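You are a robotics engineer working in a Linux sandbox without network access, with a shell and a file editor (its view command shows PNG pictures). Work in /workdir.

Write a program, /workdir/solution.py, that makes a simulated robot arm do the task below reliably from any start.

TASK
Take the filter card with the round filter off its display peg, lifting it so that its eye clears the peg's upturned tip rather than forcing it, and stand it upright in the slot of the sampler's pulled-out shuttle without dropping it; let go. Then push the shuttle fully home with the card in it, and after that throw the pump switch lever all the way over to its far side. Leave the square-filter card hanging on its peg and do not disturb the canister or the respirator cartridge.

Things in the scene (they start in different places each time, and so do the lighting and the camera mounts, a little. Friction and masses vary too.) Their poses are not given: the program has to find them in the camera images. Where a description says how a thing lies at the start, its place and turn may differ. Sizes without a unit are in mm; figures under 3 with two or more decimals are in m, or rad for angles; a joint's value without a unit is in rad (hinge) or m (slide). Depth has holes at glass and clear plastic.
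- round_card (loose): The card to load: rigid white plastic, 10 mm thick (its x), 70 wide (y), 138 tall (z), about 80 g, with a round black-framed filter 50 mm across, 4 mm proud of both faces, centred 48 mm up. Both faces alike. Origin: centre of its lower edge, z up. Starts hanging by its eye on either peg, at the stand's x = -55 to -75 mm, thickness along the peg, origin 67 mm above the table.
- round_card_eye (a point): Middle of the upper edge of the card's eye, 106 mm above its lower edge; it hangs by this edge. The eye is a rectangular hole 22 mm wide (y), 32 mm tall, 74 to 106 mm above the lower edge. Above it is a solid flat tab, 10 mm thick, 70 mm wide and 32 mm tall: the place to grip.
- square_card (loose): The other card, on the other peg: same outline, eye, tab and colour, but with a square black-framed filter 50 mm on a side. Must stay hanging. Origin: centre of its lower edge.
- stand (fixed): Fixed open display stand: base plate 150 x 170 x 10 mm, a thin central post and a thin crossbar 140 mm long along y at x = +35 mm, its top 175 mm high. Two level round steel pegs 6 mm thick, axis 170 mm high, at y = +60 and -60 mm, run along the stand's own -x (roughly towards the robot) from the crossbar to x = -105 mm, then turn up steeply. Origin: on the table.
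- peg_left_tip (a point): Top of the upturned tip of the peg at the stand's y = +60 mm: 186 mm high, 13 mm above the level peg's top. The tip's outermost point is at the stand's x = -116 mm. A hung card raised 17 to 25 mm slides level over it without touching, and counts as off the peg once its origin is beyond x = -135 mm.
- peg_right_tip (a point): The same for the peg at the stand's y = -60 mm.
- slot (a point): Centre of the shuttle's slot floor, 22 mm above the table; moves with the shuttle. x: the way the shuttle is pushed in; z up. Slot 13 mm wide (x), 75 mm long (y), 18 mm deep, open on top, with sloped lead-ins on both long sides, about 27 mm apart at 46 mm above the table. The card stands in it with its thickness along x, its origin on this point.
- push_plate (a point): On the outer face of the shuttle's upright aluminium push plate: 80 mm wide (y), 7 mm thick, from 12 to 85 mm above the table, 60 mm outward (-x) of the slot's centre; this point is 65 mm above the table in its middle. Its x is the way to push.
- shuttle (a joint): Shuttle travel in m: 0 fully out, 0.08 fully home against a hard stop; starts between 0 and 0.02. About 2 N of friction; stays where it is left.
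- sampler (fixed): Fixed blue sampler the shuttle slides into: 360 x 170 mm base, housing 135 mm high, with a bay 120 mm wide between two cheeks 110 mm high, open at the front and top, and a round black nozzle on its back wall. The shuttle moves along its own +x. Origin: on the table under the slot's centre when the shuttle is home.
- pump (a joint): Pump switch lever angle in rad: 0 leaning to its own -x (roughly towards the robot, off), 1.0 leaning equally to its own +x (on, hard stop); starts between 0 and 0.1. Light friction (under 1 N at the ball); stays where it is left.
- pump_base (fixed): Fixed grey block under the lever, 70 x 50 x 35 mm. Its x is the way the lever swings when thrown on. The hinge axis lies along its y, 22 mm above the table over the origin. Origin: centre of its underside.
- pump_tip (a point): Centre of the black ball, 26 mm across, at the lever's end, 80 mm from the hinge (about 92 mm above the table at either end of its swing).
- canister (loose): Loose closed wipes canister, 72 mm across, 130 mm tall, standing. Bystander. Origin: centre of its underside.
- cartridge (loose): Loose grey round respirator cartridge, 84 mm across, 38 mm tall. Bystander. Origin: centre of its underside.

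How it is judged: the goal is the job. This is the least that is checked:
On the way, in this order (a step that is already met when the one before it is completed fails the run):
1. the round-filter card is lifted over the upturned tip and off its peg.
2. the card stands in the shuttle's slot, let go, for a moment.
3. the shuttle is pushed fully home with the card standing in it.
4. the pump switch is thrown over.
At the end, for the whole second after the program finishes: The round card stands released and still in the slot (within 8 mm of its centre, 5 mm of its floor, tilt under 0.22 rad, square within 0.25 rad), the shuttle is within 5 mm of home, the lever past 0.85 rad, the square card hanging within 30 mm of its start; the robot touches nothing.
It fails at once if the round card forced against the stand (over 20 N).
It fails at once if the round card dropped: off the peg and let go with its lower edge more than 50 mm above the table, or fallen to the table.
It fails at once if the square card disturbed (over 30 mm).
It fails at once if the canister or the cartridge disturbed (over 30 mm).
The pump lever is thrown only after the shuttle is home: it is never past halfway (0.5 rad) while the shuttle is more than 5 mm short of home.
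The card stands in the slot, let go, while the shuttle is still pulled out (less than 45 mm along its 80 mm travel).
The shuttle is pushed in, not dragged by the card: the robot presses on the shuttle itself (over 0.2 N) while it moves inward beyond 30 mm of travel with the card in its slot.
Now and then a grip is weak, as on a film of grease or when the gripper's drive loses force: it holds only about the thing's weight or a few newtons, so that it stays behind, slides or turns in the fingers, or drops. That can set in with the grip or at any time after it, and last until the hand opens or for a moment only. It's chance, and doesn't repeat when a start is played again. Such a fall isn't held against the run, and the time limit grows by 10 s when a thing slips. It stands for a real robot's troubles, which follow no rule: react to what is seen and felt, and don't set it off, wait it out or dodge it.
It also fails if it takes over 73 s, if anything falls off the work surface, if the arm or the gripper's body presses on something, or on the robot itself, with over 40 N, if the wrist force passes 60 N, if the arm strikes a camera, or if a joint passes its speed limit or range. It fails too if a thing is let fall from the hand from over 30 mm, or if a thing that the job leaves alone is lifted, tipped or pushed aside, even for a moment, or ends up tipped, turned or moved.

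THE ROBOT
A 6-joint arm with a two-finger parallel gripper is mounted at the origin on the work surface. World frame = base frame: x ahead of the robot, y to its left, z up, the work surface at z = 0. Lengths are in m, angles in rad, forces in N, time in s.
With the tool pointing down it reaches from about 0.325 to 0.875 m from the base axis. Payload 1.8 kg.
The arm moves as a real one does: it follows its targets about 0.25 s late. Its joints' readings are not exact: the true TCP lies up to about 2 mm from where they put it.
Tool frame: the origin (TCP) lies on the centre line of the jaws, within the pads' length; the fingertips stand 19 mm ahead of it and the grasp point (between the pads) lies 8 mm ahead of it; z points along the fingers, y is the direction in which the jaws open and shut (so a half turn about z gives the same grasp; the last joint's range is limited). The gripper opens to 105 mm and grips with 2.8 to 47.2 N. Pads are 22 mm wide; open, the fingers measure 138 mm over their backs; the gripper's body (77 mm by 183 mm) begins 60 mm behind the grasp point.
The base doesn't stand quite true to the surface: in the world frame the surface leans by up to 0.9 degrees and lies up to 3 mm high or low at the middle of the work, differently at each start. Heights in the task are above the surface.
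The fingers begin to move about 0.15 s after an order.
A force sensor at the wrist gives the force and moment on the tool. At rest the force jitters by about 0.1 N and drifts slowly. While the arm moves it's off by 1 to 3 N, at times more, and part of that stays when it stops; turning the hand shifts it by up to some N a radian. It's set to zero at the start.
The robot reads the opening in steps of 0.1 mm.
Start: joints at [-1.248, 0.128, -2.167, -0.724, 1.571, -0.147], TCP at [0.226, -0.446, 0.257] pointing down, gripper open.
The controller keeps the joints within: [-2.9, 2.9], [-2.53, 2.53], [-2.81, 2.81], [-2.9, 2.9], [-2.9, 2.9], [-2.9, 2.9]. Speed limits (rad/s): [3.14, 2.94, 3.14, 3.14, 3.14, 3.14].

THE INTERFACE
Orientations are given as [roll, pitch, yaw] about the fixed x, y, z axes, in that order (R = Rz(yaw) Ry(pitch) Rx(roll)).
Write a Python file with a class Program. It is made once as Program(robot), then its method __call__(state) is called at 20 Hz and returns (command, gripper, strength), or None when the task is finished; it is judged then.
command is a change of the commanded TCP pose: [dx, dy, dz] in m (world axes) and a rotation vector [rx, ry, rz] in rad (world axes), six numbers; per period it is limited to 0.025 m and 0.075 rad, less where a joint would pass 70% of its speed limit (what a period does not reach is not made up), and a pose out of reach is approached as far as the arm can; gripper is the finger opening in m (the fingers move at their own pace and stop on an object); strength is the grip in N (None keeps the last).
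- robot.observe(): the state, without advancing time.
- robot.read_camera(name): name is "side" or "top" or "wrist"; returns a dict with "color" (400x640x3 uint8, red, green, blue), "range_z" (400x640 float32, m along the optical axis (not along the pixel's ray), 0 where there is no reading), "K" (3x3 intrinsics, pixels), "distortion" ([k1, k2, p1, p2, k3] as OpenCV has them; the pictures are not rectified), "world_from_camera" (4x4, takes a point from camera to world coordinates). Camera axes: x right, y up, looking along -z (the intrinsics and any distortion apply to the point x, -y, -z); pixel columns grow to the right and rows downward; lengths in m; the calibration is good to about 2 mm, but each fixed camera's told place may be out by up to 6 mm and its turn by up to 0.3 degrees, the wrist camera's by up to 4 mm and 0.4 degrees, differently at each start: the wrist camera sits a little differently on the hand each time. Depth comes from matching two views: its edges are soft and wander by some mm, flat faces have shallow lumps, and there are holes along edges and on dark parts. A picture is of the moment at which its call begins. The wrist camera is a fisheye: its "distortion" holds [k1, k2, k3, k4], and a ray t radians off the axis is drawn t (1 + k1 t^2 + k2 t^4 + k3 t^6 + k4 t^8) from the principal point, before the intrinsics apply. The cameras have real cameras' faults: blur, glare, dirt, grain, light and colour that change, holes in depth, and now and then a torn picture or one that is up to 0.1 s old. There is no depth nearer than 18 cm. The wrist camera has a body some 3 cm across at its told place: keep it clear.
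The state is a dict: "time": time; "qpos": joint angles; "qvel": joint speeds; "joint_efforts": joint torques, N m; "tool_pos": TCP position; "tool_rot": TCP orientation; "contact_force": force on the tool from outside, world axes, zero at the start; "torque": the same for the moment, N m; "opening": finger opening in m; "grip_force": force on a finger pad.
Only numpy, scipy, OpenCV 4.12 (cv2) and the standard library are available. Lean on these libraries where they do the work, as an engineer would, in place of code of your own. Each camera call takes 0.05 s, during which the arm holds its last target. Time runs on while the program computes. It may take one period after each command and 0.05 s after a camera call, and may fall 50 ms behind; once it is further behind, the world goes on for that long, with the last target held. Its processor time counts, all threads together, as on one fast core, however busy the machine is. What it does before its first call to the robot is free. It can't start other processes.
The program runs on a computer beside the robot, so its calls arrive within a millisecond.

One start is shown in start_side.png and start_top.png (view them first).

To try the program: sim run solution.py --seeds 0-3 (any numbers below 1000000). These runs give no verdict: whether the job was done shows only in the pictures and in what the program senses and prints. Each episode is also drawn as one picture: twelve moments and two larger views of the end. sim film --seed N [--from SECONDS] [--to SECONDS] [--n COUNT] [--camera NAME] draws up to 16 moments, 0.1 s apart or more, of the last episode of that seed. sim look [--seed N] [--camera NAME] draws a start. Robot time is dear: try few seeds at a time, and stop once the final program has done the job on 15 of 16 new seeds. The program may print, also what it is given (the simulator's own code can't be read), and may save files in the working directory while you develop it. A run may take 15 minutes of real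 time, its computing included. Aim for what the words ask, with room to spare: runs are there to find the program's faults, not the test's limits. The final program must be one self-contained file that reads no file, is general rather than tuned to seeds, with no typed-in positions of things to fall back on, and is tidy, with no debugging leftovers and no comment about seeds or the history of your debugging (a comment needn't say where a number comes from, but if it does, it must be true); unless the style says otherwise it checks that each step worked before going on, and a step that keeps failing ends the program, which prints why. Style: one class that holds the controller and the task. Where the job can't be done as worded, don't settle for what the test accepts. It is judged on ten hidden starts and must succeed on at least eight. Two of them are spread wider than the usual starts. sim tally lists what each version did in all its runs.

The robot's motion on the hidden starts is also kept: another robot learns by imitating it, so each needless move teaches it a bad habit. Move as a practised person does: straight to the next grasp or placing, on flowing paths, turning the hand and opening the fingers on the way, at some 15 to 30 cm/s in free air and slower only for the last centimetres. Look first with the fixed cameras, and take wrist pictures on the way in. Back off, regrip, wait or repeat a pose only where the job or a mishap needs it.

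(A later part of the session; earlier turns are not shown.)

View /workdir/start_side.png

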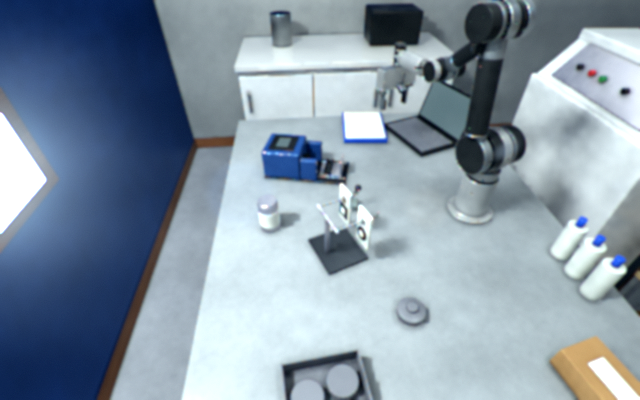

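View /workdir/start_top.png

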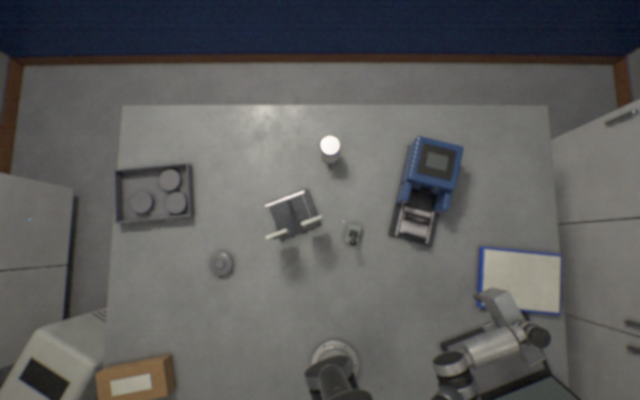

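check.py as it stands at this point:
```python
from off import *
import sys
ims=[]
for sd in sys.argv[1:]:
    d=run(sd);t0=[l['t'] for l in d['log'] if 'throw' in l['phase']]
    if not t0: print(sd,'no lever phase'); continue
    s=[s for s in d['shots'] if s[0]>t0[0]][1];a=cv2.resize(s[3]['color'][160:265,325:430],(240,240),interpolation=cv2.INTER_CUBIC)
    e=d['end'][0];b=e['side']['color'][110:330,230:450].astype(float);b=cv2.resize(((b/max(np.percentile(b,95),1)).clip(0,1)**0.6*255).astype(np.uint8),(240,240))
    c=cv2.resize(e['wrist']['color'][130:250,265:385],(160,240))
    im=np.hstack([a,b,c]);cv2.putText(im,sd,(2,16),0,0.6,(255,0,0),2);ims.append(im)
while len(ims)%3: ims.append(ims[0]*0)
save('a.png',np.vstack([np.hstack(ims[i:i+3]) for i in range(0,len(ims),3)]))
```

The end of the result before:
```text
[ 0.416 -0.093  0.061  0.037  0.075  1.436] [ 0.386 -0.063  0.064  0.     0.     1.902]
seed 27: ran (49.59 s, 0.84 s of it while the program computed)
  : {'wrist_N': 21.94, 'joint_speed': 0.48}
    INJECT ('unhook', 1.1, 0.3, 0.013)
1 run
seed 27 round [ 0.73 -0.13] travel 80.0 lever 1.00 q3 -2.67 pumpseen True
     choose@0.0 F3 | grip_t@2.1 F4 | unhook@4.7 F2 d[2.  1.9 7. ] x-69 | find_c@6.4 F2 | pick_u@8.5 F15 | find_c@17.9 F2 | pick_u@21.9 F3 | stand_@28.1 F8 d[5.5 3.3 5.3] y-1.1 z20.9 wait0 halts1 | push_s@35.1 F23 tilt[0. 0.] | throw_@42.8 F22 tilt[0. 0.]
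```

```bash
cd /workdir && sim film --seed 27 --from 6 --to 49.5 --n 12 --camera side; grep -n drawn out.txt; python3 check.py 27; sim tally | tail -8
```

```text
picture: /workdir/pics/part_4_27.png
6:seed 27 drawn, picture: /workdir/pics/film_68_27.png
version 14, dev.py: 2 runs, on seeds 27,29; peak wrist force 22 N, highest fall 19 mm, largest shift of a thing to be left alone 0 mm
version 15, dev.py: 8 runs, on seeds 100-107; peak wrist force 26 N, highest fall 0 mm, largest shift of a thing to be left alone 0 mm
version 16, dev.py: 2 runs, on seeds 101-102; peak wrist force 24 N, highest fall 0 mm, largest shift of a thing to be left alone 0 mm
version 17, dev.py: 1 runs, on seeds 102; peak wrist force 22 N, highest fall 0 mm, largest shift of a thing to be left alone 0 mm
version 18, dev.py: 1 runs, on seeds 29; peak wrist force 23 N, highest fall 23 mm, largest shift of a thing to be left alone 0 mm
version 19, dev.py: 2 runs, on seeds 27,29; peak wrist force 21 N, highest fall 51 mm, largest shift of a thing to be left alone 0 mm
version 20, dev.py: 1 runs, on seeds 27; peak wrist force 22 N, highest fall 48 mm, largest shift of a thing to be left alone 0 mm
The program as it stands hasn't run.
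```

View /workdir/pics/part_4_27.png

View /workdir/pics/a.png

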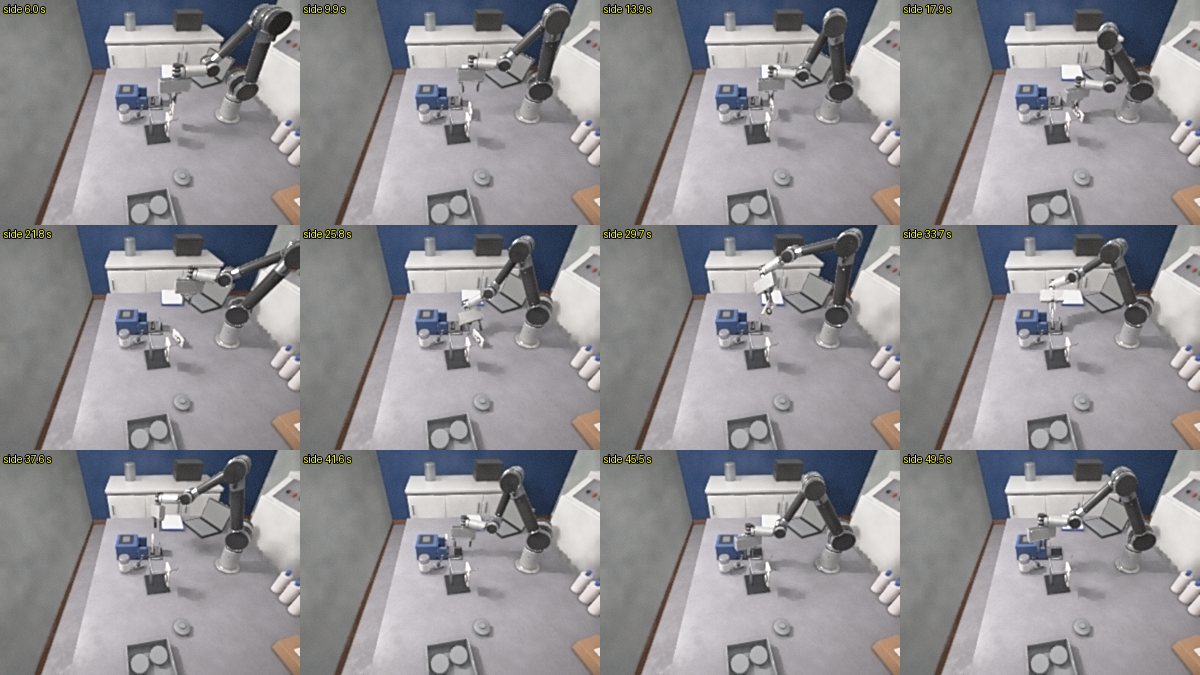

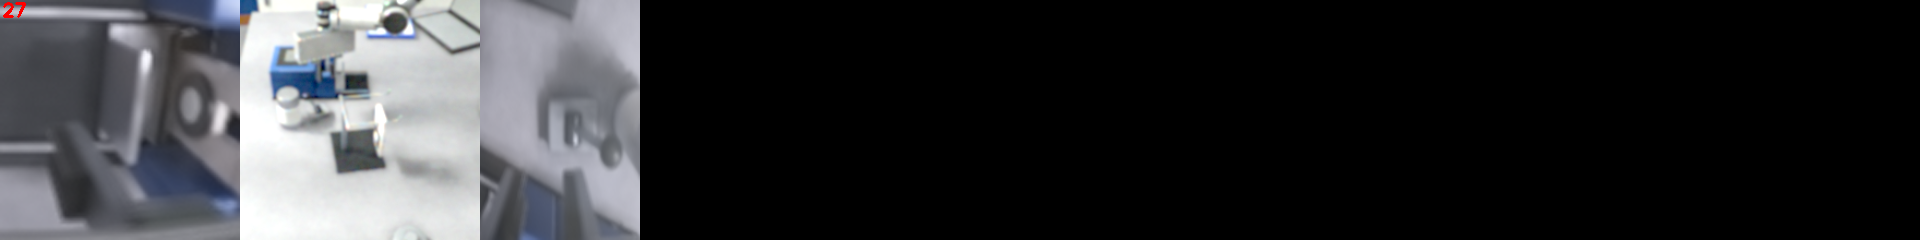

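```bash
cd /workdir && sim run solution.py --seeds 200-207 2>&1 | sed 's/peaks (forces smoothed over 0.04 s; joint_speed as a share of its limit)//'
```

```text
seed 200: ran (22.82 s, 0.17 s of it while the program computed)
  : {'wrist_N': 22.27, 'joint_speed': 0.29}
seed 201: ran (24.77 s, 0.17 s of it while the program computed)
  : {'wrist_N': 21.93, 'joint_speed': 0.26}
seed 202: ran (23.92 s, 0.17 s of it while the program computed)
  : {'wrist_N': 20.35, 'joint_speed': 0.27}
seed 203: ran (22.57 s, 0.12 s of it while the program computed)
  : {'wrist_N': 21.82, 'joint_speed': 0.27}
seed 204: ran (24.37 s, 0.12 s of it while the program computed)
  : {'wrist_N': 21.05, 'joint_speed': 0.27}
seed 205: ran (23.36 s, 0.16 s of it while the program computed)
  : {'wrist_N': 23.6, 'joint_speed': 0.3}
seed 206: ran (22.83 s, 0.13 s of it while the program computed)
  : {'wrist_N': 21.53, 'joint_speed': 0.3}
seed 207: ran (22.17 s, 0.07 s of it while the program computed)
  : {'wrist_N': 20.93, 'joint_speed': 0.29}
seed 200 drawn, picture: /workdir/pics/film_76_200.png
seed 201 drawn, picture: /workdir/pics/film_76_201.png
seed 202 drawn, picture: /workdir/pics/film_76_202.png
seed 203 drawn, picture: /workdir/pics/film_76_203.png
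seed 204 drawn, picture: /workdir/pics/film_76_204.png
seed 205 drawn, picture: /workdir/pics/film_76_205.png
seed 206 drawn, picture: /workdir/pics/film_76_206.png
seed 207 drawn, picture: /workdir/pics/film_76_207.png
8 run
```

View /workdir/pics/film_76_200.png

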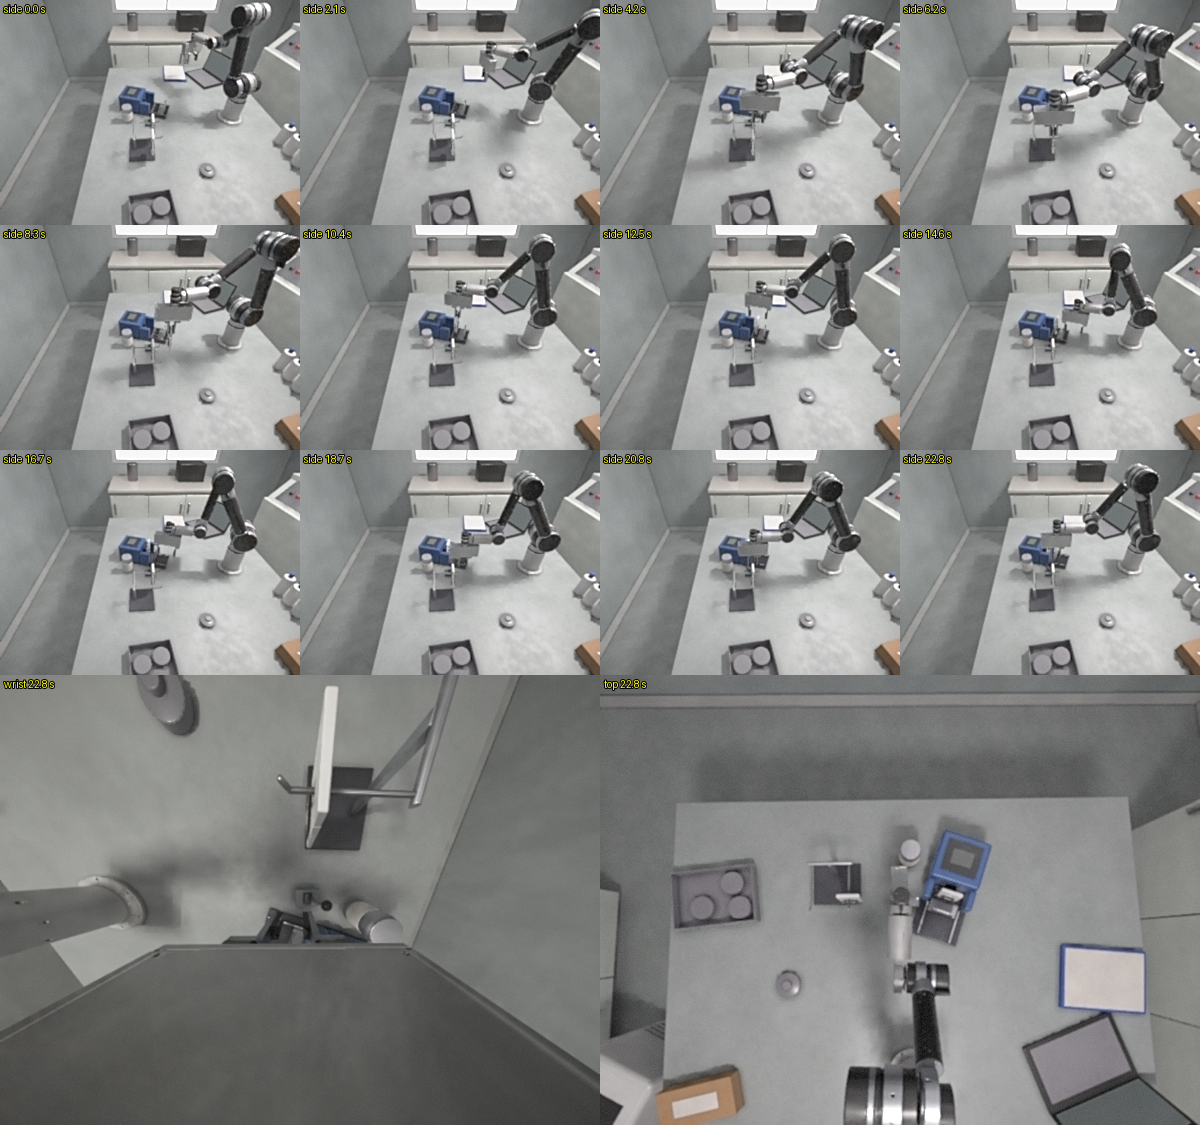

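```bash
cd /workdir && sim run solution.py --seeds 208-215 2>&1 | sed 's/peaks (forces smoothed over 0.04 s; joint_speed as a share of its limit)//' | grep -v drawn; sim film --seed 200 --from 13.5 --to 17 --n 4 --camera wrist; sim tally | tail -3
```

```text
seed 208: ran (22.14 s, 0.19 s of it while the program computed)
  : {'wrist_N': 19.89, 'joint_speed': 0.27}
seed 209: ran (23.44 s, 0.19 s of it while the program computed)
  : {'wrist_N': 21.0, 'joint_speed': 0.23}
seed 210: ran (22.72 s, 0.12 s of it while the program computed)
  : {'wrist_N': 21.55, 'joint_speed': 0.31}
seed 211: ran (23.29 s, 0.19 s of it while the program computed)
  : {'wrist_N': 20.33, 'joint_speed': 0.37}
seed 212: ran (23.75 s, 0.15 s of it while the program computed)
  : {'wrist_N': 21.99, 'joint_speed': 0.24}
seed 213: ran (23.12 s, 0.17 s of it while the program computed)
  : {'wrist_N': 21.85, 'joint_speed': 0.27}
seed 214: ran (22.19 s, 0.14 s of it while the program computed)
  : {'wrist_N': 22.88, 'joint_speed': 0.25}
seed 215: ran (24.18 s, 0.13 s of it while the program computed)
  : {'wrist_N': 24.8, 'joint_speed': 0.28}
8 run
picture: /workdir/pics/part_5_200.png
version 19, dev.py: 2 runs, on seeds 27,29; peak wrist force 21 N, highest fall 51 mm, largest shift of a thing to be left alone 0 mm
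version 20, dev.py: 1 runs, on seeds 27; peak wrist force 22 N, highest fall 48 mm, largest shift of a thing to be left alone 0 mm
version 21, solution.py as it stands: 16 runs, on seeds 200-215; peak wrist force 25 N, highest fall 0 mm, largest shift of a thing to be left alone 0 mm
```

```bash
cd /workdir && python3 - <<'E'
import subprocess,re,cv2,numpy as np,glob
T=dict(zip(range(200,216),[22.82,24.77,23.92,22.57,24.37,23.36,22.83,22.17,22.14,23.44,22.72,23.29,23.75,23.12,22.19,24.18]))
rows=[]
for s,t in T.items():
    o=subprocess.run(f'sim film --seed {s} --from {t-8.6:.1f} --to {t-7.2:.1f} --n 2 --camera wrist',shell=True,capture_output=True,text=True).stdout
    im=cv2.imread(re.search(r'picture: (\S+)',o).group(1));h,w=im.shape[:2]
    f=cv2.imread(sorted(glob.glob(f'pics/film_*_{s}.png'))[-1])
    a=cv2.resize(im[int(h*.25):int(h*.7),int(w*.72):int(w*.89)],(240,240),interpolation=cv2.INTER_CUBIC)
    b=cv2.resize(f[675+140:675+290,230:380],(240,240),interpolation=cv2.INTER_CUBIC)
    c=cv2.resize(f[675+120:675+300,780:1040],(346,240),interpolation=cv2.INTER_CUBIC)
    cv2.putText(a,str(s),(2,20),0,.7,(0,0,255),2);rows.append(np.hstack([a,b,c]))
for k in (0,1):
    r=rows[8*k:8*k+8];cv2.imwrite(f'pics/m{k}.png',np.hstack([np.vstack(r[:4]),np.vstack(r[4:])]))
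E
```

View /workdir/pics/m0.png

View /workdir/pics/m1.png

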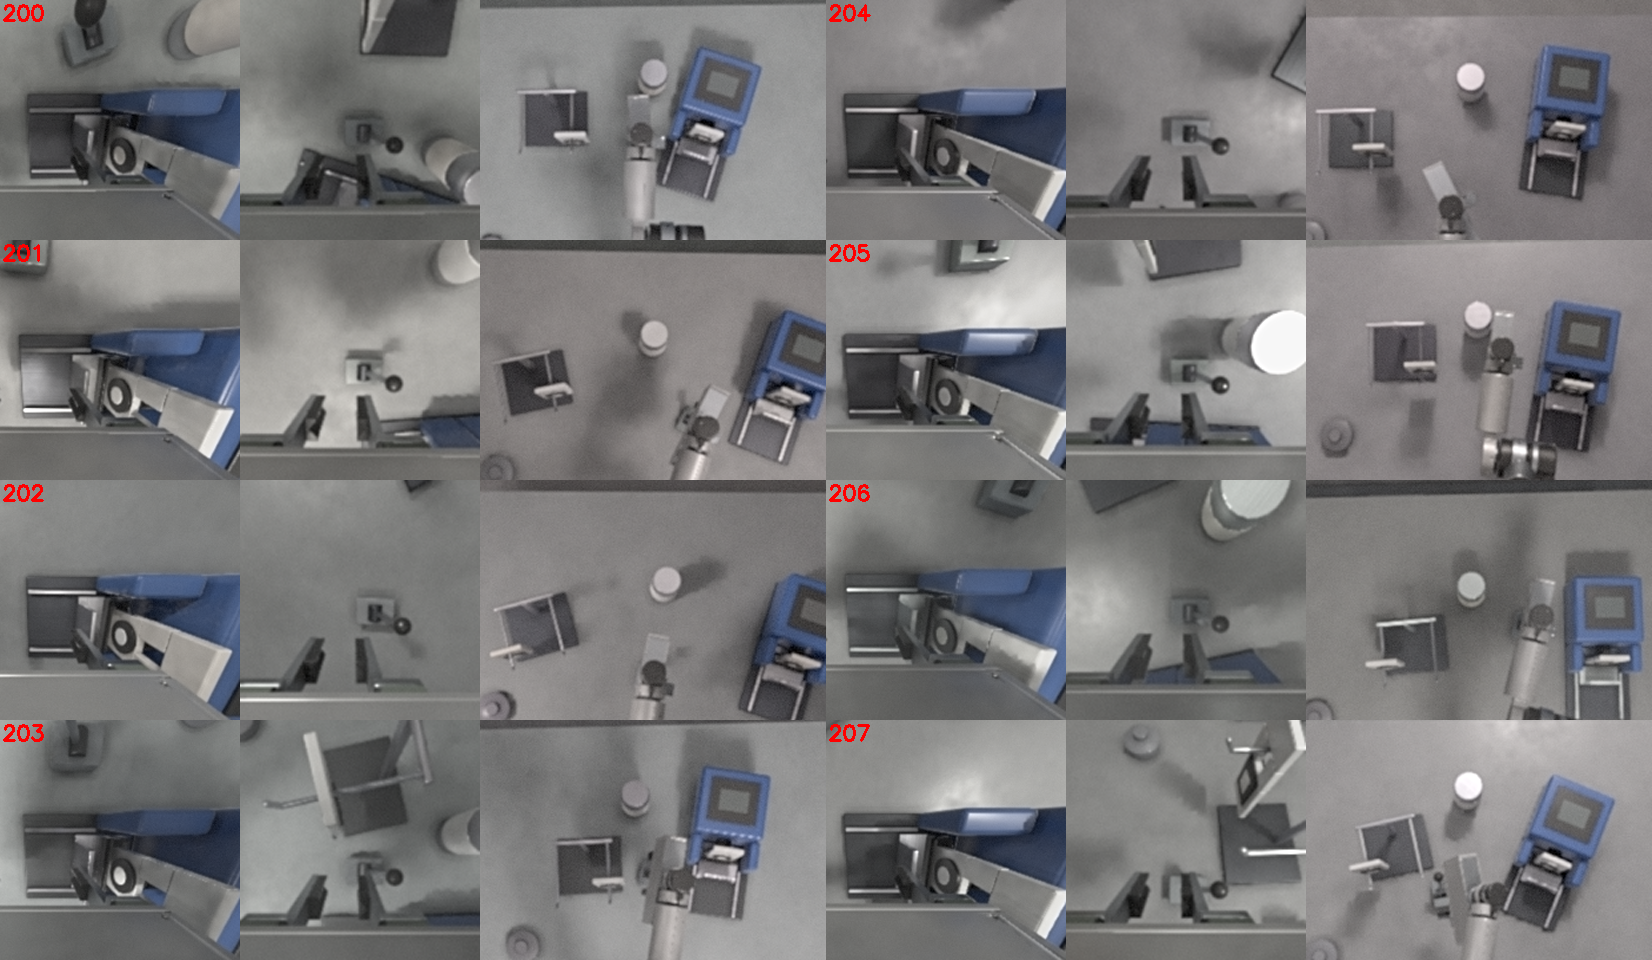

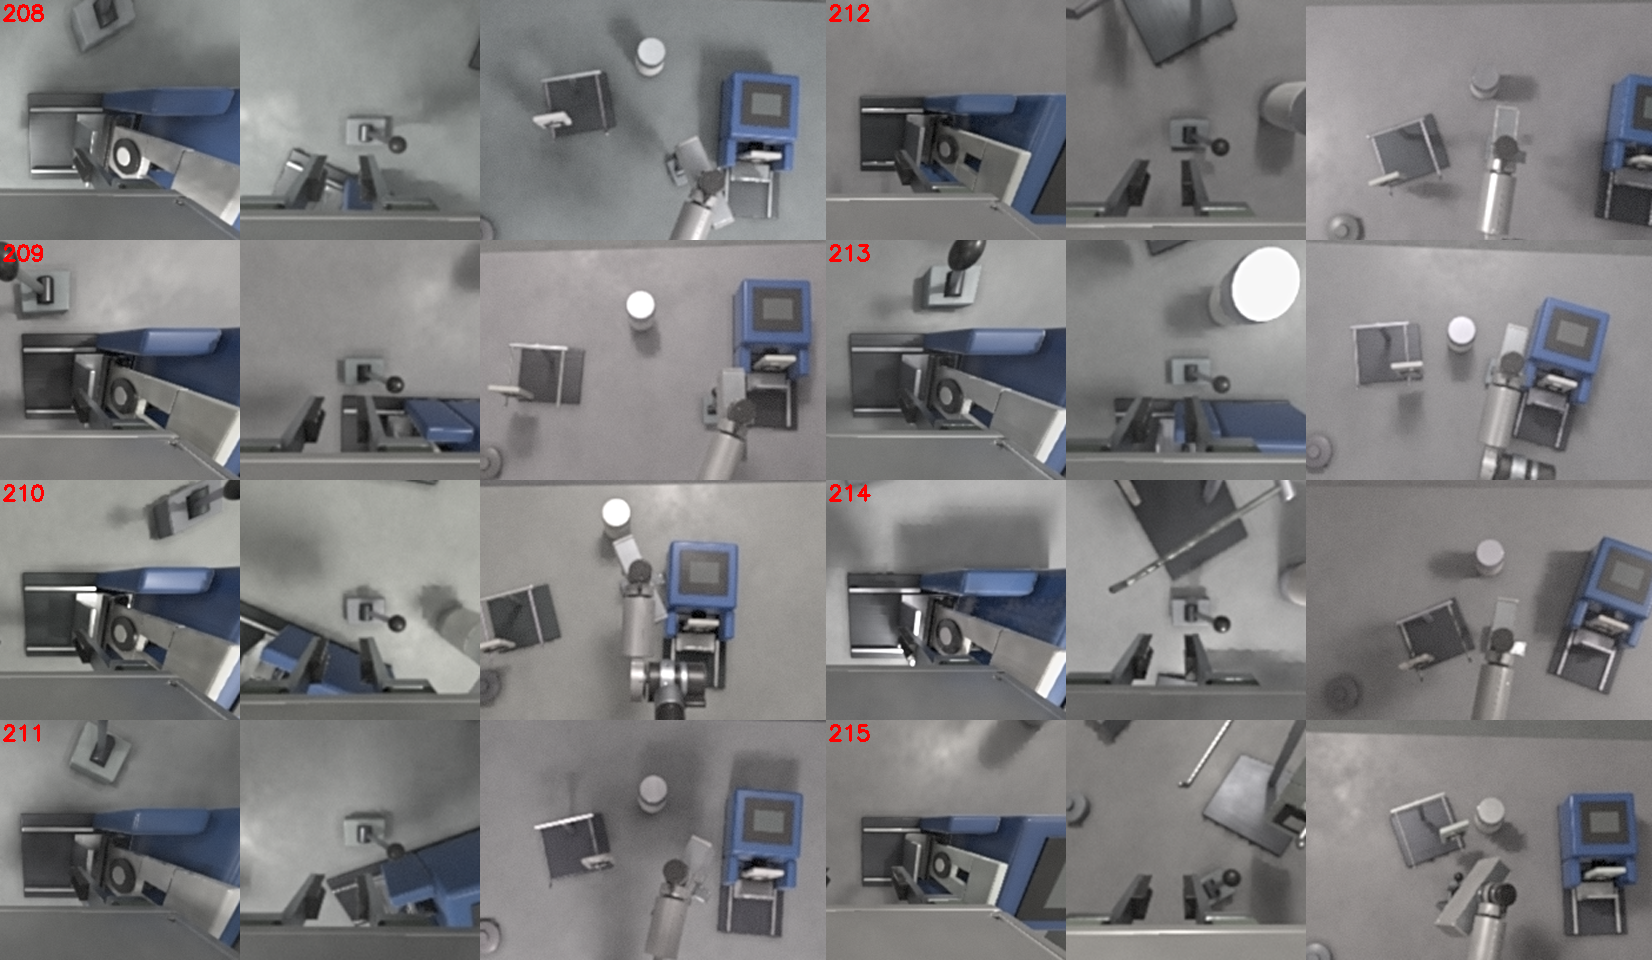

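```bash
cd /workdir && sim film --seed 215 --from 18.6 --to 24.1 --n 4 --camera wrist; grep -nE "seed|debug|TODO|open\(|print" solution.py; wc -l solution.py; cp $(ls -t pics/part_*_215.png | head -1) pics/a.png
```

View /workdir/pics/a.png

```text
picture: /workdir/pics/part_22_215.png
101:            print(f"Stopped at {state['time']:.1f} s: {error}")
1148 solution.py
```

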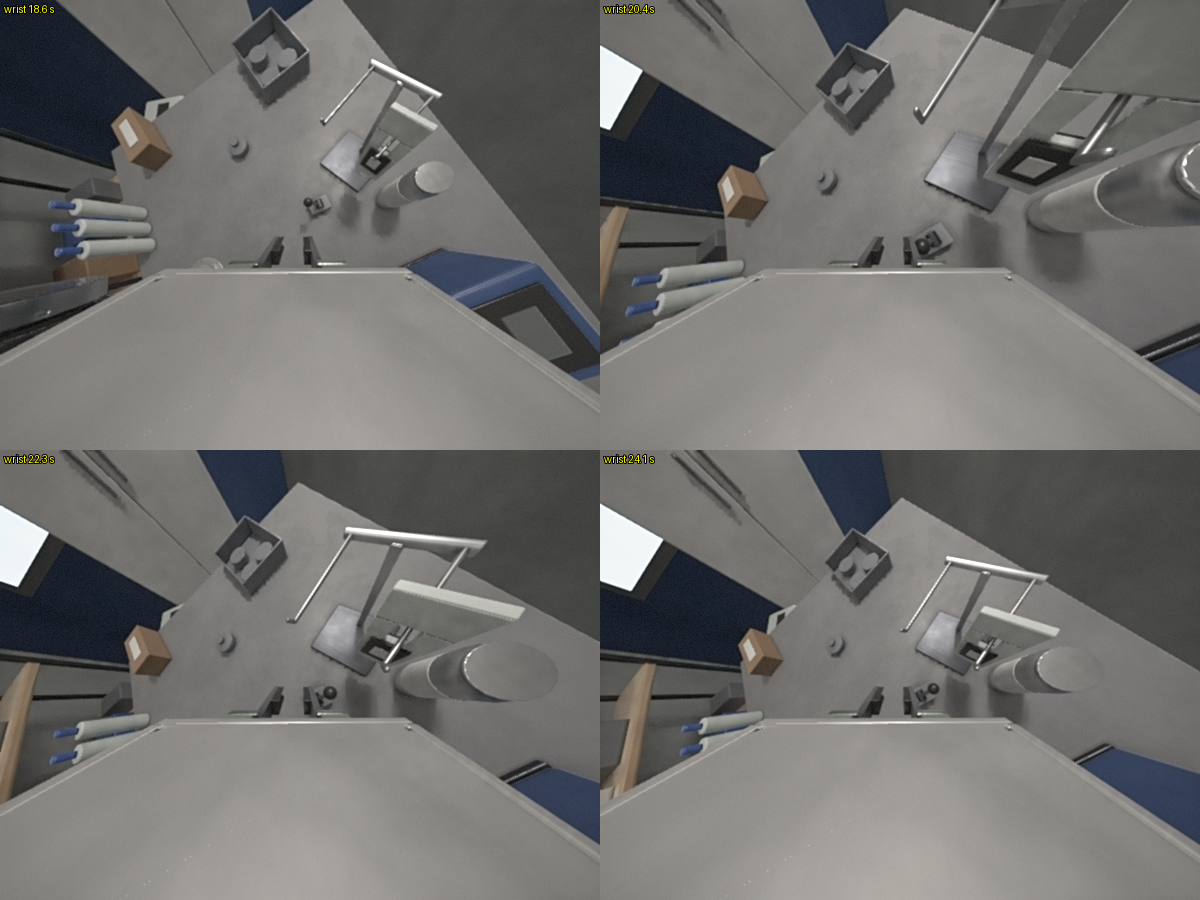

